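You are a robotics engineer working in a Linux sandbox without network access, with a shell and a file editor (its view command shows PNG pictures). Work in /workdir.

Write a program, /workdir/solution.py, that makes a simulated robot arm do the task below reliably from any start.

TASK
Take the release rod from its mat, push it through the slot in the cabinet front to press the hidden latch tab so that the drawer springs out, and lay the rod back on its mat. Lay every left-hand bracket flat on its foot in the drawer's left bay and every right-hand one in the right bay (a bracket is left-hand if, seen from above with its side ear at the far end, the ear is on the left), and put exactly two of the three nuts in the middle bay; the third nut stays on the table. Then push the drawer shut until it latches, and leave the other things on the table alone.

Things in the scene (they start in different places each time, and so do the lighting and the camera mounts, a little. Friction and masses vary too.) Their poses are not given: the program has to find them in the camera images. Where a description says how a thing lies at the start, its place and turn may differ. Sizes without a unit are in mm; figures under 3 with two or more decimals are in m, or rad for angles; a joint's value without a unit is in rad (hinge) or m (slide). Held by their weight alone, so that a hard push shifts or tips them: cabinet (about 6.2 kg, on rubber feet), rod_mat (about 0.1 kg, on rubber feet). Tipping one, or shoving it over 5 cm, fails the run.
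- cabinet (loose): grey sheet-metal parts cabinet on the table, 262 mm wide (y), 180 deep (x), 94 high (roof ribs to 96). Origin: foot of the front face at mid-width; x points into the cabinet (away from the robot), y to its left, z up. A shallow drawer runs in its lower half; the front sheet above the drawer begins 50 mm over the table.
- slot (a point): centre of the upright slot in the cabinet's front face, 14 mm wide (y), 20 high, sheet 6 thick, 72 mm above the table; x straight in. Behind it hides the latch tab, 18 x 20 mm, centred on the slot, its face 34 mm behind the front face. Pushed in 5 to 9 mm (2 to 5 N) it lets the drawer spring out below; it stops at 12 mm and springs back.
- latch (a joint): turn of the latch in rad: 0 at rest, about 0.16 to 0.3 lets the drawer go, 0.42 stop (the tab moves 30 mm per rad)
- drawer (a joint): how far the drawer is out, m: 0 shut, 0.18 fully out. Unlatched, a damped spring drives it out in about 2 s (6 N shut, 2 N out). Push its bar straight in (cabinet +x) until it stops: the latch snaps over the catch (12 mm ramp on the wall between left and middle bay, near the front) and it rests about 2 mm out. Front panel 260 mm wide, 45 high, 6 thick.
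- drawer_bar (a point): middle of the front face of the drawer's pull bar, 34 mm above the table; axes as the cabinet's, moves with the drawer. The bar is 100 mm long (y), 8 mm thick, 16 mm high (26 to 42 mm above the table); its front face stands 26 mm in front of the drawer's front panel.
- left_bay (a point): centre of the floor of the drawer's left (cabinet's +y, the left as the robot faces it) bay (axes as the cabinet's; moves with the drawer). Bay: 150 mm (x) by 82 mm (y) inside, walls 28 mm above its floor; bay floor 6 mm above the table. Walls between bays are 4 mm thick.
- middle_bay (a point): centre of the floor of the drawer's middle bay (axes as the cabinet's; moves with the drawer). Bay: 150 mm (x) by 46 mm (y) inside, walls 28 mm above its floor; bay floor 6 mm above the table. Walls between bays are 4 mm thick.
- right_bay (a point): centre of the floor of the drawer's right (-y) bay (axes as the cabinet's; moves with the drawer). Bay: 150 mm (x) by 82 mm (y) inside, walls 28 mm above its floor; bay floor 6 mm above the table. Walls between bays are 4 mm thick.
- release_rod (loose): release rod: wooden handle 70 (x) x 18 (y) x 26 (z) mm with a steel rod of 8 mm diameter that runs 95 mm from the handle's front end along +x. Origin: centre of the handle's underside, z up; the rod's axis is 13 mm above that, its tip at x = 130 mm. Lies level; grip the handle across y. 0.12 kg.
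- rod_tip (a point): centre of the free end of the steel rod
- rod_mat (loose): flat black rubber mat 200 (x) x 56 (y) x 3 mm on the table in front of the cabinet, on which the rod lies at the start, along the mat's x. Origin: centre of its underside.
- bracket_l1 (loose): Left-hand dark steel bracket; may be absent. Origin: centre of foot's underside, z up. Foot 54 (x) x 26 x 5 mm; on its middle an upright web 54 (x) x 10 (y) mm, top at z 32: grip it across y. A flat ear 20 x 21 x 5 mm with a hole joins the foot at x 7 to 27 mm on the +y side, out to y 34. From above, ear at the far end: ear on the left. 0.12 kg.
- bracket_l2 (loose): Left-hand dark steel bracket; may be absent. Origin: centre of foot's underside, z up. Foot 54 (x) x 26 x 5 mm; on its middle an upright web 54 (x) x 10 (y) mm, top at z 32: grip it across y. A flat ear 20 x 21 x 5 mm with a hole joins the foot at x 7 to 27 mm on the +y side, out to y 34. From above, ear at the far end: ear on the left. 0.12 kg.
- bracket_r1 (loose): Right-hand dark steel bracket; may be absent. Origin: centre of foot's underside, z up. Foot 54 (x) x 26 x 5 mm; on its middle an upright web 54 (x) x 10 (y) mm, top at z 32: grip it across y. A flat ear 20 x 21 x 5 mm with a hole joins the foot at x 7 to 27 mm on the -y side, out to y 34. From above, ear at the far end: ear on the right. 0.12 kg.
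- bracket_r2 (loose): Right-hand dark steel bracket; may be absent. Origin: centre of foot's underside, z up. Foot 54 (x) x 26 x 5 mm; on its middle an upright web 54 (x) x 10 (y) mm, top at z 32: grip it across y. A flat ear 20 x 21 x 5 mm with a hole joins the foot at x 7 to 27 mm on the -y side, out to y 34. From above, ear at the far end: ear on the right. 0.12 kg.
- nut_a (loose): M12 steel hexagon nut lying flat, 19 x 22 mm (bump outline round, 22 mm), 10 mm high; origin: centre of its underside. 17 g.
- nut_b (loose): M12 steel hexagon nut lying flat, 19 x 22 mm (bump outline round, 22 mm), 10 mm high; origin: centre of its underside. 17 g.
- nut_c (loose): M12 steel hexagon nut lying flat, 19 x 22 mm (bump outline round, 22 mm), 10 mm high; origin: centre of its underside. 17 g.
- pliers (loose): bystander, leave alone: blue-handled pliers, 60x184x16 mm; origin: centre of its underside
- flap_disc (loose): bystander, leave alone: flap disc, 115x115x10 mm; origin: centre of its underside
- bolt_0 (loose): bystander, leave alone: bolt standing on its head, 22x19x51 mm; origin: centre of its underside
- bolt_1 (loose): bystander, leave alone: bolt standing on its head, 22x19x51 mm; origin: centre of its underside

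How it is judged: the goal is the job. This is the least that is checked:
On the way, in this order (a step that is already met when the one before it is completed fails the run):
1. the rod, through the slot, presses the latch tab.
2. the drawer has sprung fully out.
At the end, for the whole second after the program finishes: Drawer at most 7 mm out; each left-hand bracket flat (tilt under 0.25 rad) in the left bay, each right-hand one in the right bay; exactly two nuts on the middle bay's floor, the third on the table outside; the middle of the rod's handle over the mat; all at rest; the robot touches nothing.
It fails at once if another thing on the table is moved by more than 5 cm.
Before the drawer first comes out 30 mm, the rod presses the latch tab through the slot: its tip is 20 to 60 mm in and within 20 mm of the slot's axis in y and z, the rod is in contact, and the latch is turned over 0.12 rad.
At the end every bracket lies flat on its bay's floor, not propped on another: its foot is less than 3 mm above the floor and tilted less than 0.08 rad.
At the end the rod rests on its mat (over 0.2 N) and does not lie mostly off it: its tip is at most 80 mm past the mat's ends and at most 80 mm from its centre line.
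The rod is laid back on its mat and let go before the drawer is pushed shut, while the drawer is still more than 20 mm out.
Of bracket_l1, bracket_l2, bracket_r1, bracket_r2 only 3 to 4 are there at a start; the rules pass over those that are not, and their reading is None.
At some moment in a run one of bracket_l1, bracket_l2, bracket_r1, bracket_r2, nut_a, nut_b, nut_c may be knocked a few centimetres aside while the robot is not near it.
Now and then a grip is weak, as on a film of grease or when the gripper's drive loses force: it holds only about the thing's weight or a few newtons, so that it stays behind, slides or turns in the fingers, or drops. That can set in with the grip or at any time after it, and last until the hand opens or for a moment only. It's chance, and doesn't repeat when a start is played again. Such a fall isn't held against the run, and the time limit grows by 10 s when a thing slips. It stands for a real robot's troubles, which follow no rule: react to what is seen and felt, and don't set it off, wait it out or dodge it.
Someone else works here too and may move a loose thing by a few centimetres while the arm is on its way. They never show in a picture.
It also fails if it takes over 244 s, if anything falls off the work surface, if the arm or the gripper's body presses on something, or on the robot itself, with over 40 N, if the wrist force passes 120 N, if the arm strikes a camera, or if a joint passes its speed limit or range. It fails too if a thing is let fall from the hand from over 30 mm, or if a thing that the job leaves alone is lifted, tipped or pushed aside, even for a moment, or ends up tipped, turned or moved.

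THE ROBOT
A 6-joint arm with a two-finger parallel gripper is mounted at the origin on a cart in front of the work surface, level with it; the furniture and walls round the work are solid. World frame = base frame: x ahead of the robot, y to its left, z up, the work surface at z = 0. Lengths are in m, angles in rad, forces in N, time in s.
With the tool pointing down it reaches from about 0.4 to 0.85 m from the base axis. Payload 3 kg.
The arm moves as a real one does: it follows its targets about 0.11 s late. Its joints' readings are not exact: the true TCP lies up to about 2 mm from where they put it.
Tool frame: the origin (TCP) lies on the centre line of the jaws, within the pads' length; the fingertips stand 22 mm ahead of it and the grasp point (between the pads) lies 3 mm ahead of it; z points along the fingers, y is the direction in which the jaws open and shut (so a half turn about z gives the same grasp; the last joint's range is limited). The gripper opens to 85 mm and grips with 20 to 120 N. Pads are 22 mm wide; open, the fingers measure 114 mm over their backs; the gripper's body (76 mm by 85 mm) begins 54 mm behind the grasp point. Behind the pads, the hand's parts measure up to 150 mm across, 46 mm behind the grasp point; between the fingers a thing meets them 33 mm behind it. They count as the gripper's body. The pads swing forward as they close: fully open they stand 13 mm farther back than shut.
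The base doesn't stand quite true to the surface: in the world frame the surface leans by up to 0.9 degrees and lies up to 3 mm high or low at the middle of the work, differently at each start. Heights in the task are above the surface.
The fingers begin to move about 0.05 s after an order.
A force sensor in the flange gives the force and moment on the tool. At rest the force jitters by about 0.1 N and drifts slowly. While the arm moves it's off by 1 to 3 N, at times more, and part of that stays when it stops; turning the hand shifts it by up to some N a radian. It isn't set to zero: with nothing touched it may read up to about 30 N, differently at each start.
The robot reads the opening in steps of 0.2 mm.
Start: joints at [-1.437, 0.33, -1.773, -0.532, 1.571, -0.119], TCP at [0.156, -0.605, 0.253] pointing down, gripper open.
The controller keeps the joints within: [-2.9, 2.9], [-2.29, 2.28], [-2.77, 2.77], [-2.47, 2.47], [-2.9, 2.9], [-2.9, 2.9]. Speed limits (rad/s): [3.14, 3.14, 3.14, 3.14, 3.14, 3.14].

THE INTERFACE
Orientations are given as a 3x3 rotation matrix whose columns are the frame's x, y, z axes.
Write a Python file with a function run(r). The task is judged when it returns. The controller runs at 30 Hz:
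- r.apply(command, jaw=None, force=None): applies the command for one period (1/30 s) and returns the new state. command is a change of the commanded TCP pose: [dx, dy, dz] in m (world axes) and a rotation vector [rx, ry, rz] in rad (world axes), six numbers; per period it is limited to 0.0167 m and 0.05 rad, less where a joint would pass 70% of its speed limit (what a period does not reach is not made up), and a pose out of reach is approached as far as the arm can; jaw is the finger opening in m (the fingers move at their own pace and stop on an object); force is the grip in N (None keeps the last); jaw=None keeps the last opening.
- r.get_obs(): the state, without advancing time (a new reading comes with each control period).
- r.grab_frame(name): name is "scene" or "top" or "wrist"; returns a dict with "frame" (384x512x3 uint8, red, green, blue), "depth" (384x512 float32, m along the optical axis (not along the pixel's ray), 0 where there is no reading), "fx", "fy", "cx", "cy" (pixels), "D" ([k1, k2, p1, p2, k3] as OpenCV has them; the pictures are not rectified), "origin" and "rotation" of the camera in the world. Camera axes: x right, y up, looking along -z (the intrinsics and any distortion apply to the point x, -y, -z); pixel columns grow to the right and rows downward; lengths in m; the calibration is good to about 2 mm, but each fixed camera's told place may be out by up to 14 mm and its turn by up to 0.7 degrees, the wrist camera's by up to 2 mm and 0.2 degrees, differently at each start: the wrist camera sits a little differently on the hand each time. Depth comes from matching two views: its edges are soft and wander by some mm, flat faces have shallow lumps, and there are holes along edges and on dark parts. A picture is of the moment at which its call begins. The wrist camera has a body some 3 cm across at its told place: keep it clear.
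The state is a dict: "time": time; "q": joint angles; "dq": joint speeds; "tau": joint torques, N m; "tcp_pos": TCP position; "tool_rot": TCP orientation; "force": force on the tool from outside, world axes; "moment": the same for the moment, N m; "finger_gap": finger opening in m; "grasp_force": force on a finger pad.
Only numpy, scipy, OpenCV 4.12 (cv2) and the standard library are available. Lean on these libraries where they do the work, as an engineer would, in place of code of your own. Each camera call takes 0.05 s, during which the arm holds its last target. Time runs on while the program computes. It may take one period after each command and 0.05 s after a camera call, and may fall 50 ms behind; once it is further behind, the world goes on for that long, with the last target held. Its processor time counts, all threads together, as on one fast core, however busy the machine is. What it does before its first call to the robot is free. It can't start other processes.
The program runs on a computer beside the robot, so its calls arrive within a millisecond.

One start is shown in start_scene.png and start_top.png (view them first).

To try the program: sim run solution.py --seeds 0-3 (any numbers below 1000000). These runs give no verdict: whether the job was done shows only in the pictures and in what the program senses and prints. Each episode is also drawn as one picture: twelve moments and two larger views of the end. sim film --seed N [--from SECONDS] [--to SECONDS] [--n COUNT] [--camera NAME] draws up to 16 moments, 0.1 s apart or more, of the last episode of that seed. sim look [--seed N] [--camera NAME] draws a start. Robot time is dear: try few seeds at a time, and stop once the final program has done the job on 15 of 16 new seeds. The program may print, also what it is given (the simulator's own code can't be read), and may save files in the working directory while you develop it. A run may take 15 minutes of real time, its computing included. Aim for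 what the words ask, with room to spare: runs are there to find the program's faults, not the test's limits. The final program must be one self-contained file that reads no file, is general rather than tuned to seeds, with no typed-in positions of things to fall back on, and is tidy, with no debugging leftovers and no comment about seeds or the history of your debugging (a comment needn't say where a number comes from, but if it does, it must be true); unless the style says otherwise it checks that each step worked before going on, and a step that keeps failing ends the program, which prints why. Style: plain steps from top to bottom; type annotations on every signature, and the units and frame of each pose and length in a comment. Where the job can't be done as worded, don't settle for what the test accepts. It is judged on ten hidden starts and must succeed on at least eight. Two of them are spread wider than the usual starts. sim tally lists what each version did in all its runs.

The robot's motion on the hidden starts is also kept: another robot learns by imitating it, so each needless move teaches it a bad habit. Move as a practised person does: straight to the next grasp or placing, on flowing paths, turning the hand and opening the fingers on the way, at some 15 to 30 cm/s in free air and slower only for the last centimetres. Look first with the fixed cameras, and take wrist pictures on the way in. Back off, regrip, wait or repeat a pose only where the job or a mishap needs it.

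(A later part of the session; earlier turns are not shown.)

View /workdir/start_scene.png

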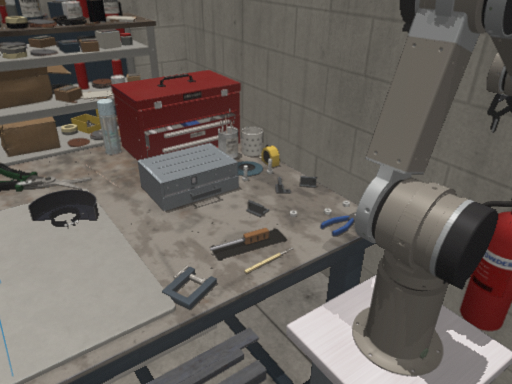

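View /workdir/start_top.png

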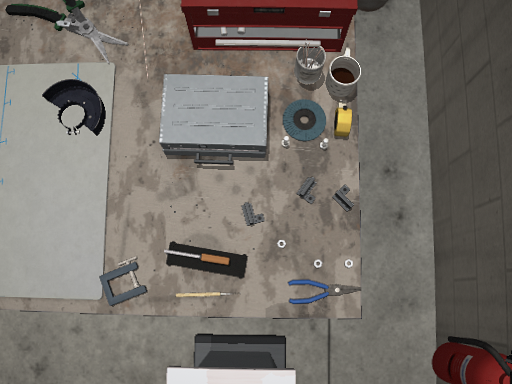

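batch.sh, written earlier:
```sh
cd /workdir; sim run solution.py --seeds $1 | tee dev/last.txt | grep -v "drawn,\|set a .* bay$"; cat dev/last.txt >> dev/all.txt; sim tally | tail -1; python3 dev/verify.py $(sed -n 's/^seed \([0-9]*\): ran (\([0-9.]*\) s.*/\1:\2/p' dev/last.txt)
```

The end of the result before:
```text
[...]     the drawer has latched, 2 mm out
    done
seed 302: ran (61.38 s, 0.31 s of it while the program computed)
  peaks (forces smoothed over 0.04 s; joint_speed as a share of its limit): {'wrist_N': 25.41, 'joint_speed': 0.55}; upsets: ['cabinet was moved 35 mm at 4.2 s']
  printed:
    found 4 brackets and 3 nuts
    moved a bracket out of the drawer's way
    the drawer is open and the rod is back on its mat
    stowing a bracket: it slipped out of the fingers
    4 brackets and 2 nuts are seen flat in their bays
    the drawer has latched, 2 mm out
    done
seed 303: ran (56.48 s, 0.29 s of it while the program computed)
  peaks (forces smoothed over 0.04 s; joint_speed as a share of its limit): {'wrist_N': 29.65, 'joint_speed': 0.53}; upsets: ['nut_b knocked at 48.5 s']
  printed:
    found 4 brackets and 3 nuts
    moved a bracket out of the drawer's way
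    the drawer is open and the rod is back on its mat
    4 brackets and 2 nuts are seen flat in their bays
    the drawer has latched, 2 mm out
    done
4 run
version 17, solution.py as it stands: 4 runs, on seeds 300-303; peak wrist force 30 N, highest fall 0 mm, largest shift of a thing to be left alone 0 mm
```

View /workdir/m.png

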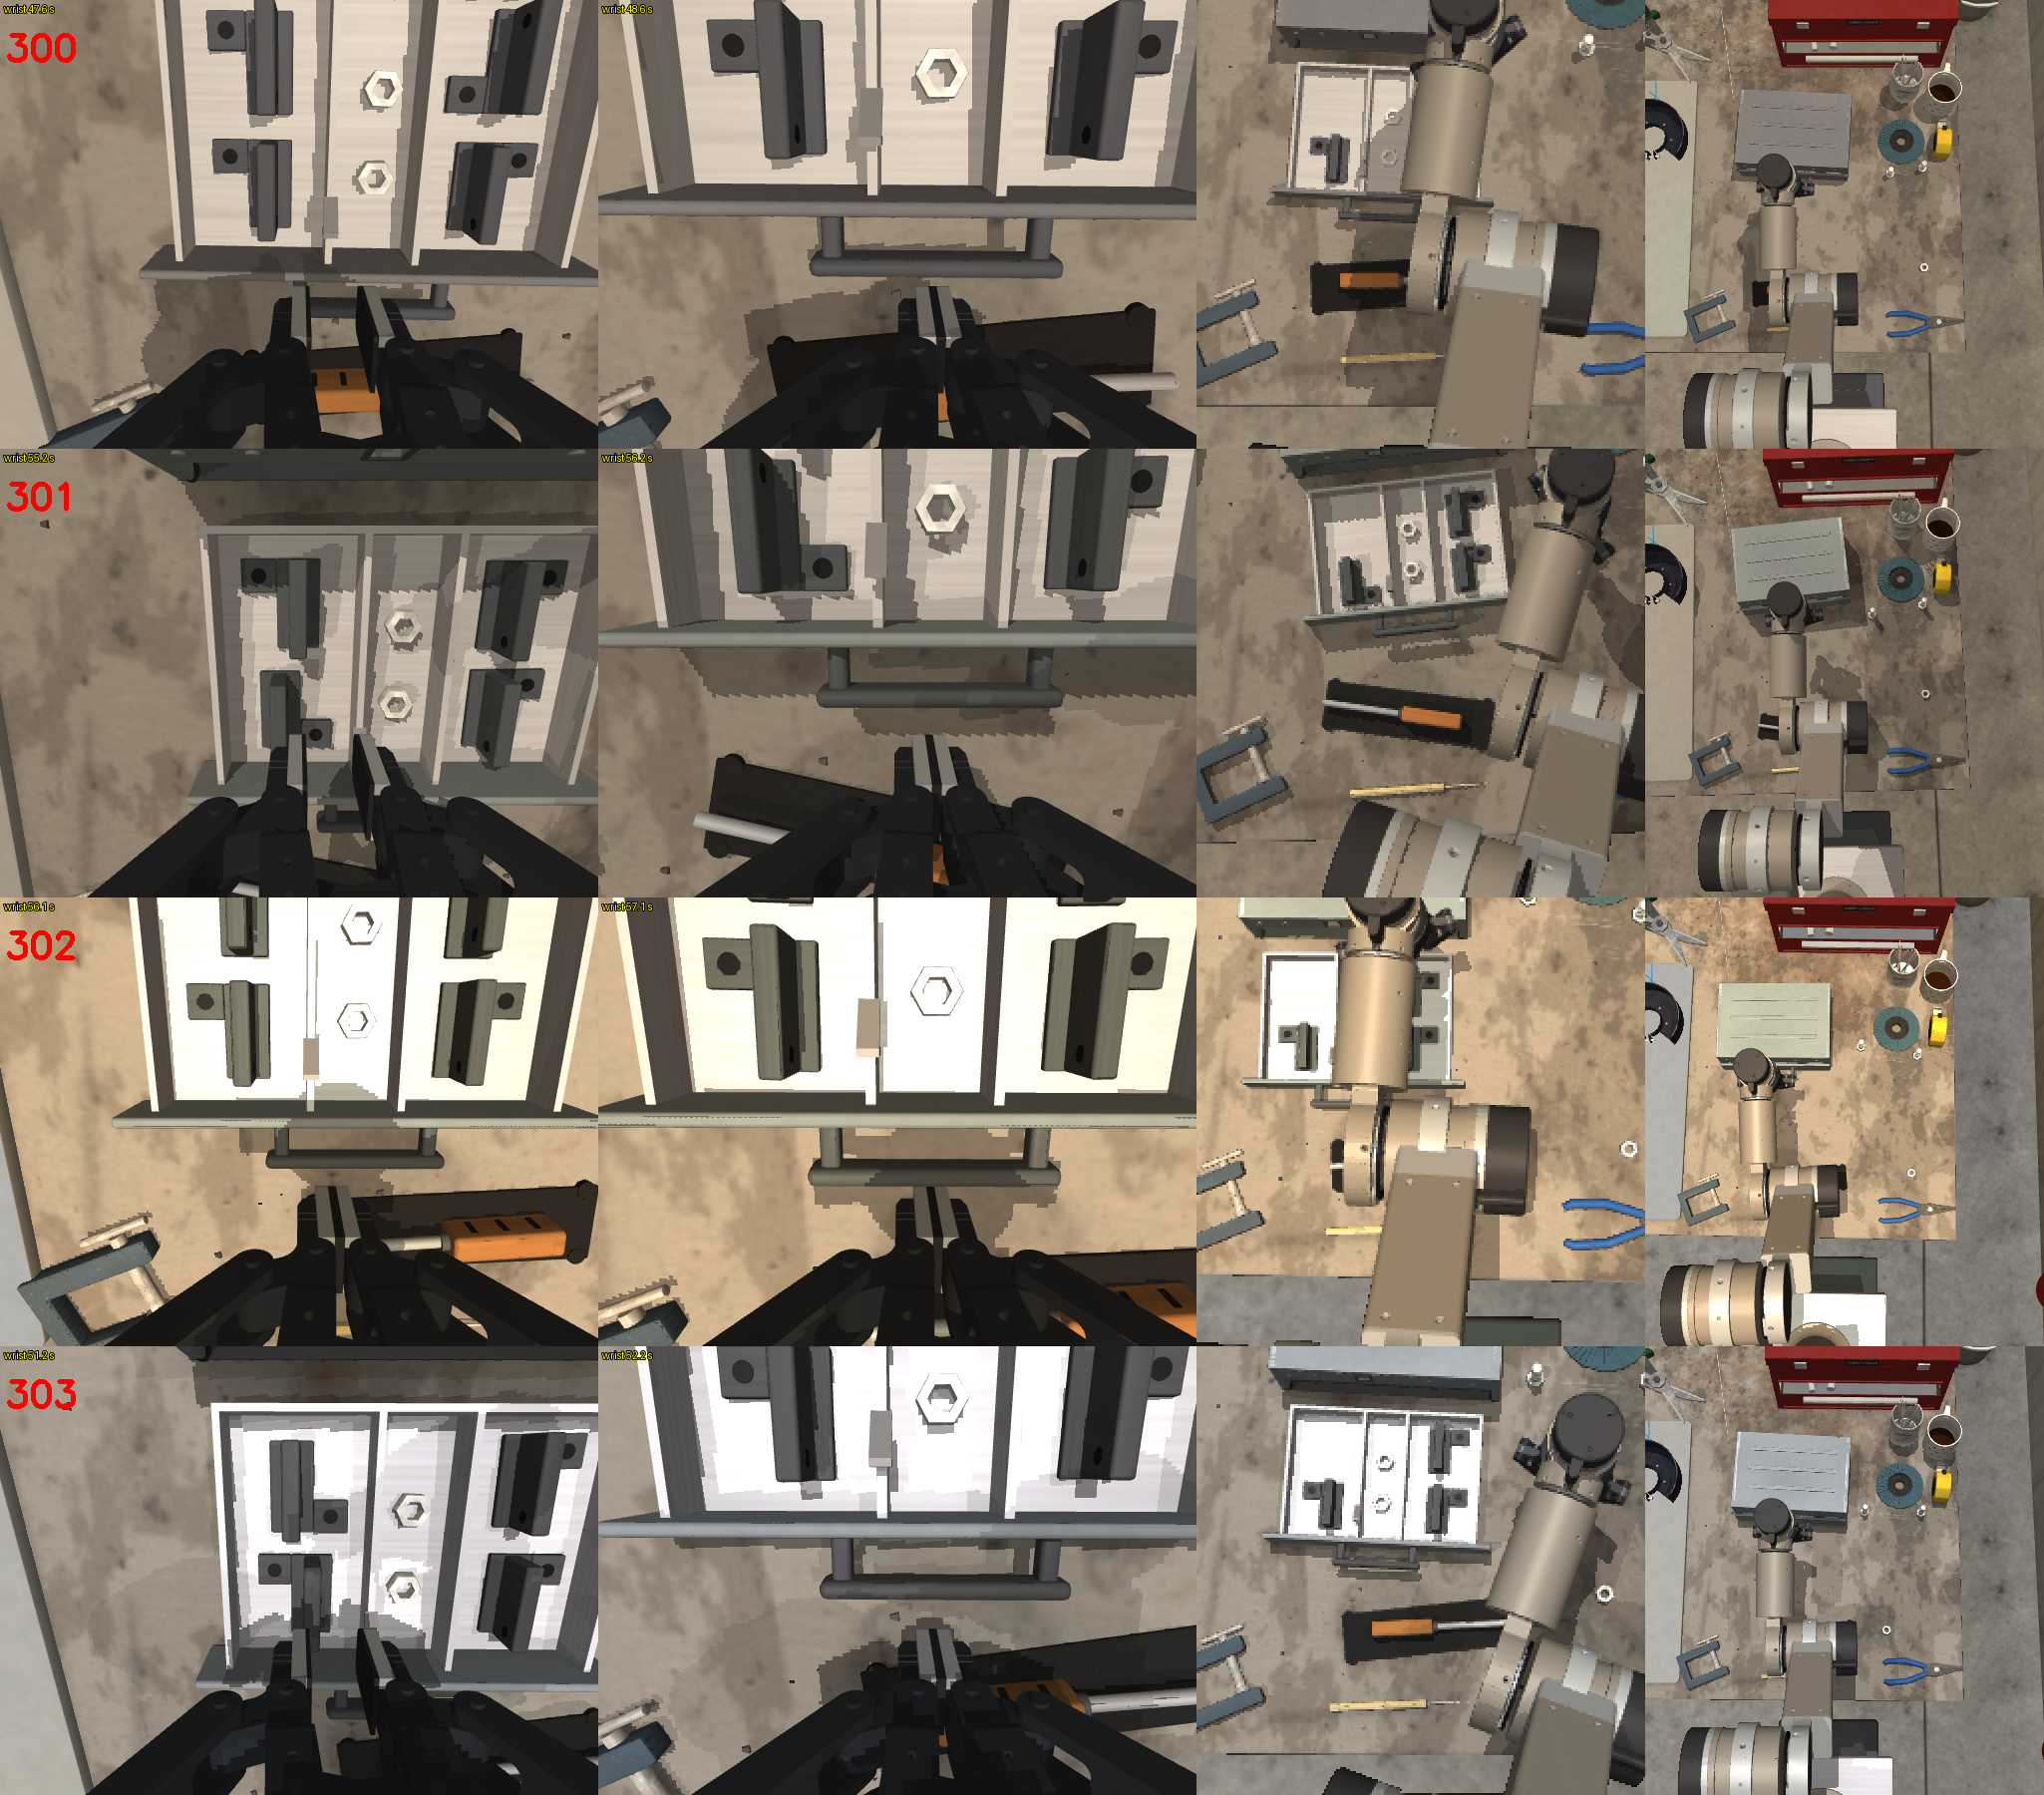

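```bash
cd /workdir && bash dev/batch.sh 304-307
```

View /workdir/m.png

```text
seed 304: ran (53.81 s, 0.23 s of it while the program computed)
  peaks (forces smoothed over 0.04 s; joint_speed as a share of its limit): {'wrist_N': 24.6, 'joint_speed': 0.56}
  printed:
    found 4 brackets and 3 nuts
    handling the rod: it slipped out of the fingers
    the drawer is open and the rod is back on its mat
    4 brackets and 2 nuts are seen flat in their bays
    the drawer has latched, 2 mm out
    done
seed 305: ran (48.95 s, 0.47 s of it while the program computed)
  peaks (forces smoothed over 0.04 s; joint_speed as a share of its limit): {'wrist_N': 27.22, 'joint_speed': 0.55}; upsets: ['cabinet was moved 32 mm at 5.8 s', 'bracket_l2 knocked at 16.9 s']
  printed:
    found 3 brackets and 3 nuts
    the drawer is open and the rod is back on its mat
    3 brackets and 2 nuts are seen flat in their bays
    the drawer has latched, 3 mm out
    done
seed 306: ran (50.47 s, 0.17 s of it while the program computed)
  peaks (forces smoothed over 0.04 s; joint_speed as a share of its limit): {'wrist_N': 28.46, 'joint_speed': 0.55}; upsets: ['cabinet was moved 31 mm at 3.0 s']
  printed:
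    found 3 brackets and 3 nuts
    moved a bracket out of the drawer's way
    the drawer is open and the rod is back on its mat
    3 brackets and 2 nuts are seen flat in their bays
    the drawer has latched, 1 mm out
    done
seed 307: ran (46.19 s, 0.51 s of it while the program computed)
  peaks (forces smoothed over 0.04 s; joint_speed as a share of its limit): {'wrist_N': 26.57, 'joint_speed': 0.54}
  printed:
    found 3 brackets and 3 nuts
    the drawer is open and the rod is back on its mat
    3 brackets and 2 nuts are seen flat in their bays
    the drawer has latched, 1 mm out
    done
4 run
version 17, solution.py as it stands: 8 runs, on seeds 300-307; peak wrist force 30 N, highest fall 0 mm, largest shift of a thing to be left alone 0 mm
```

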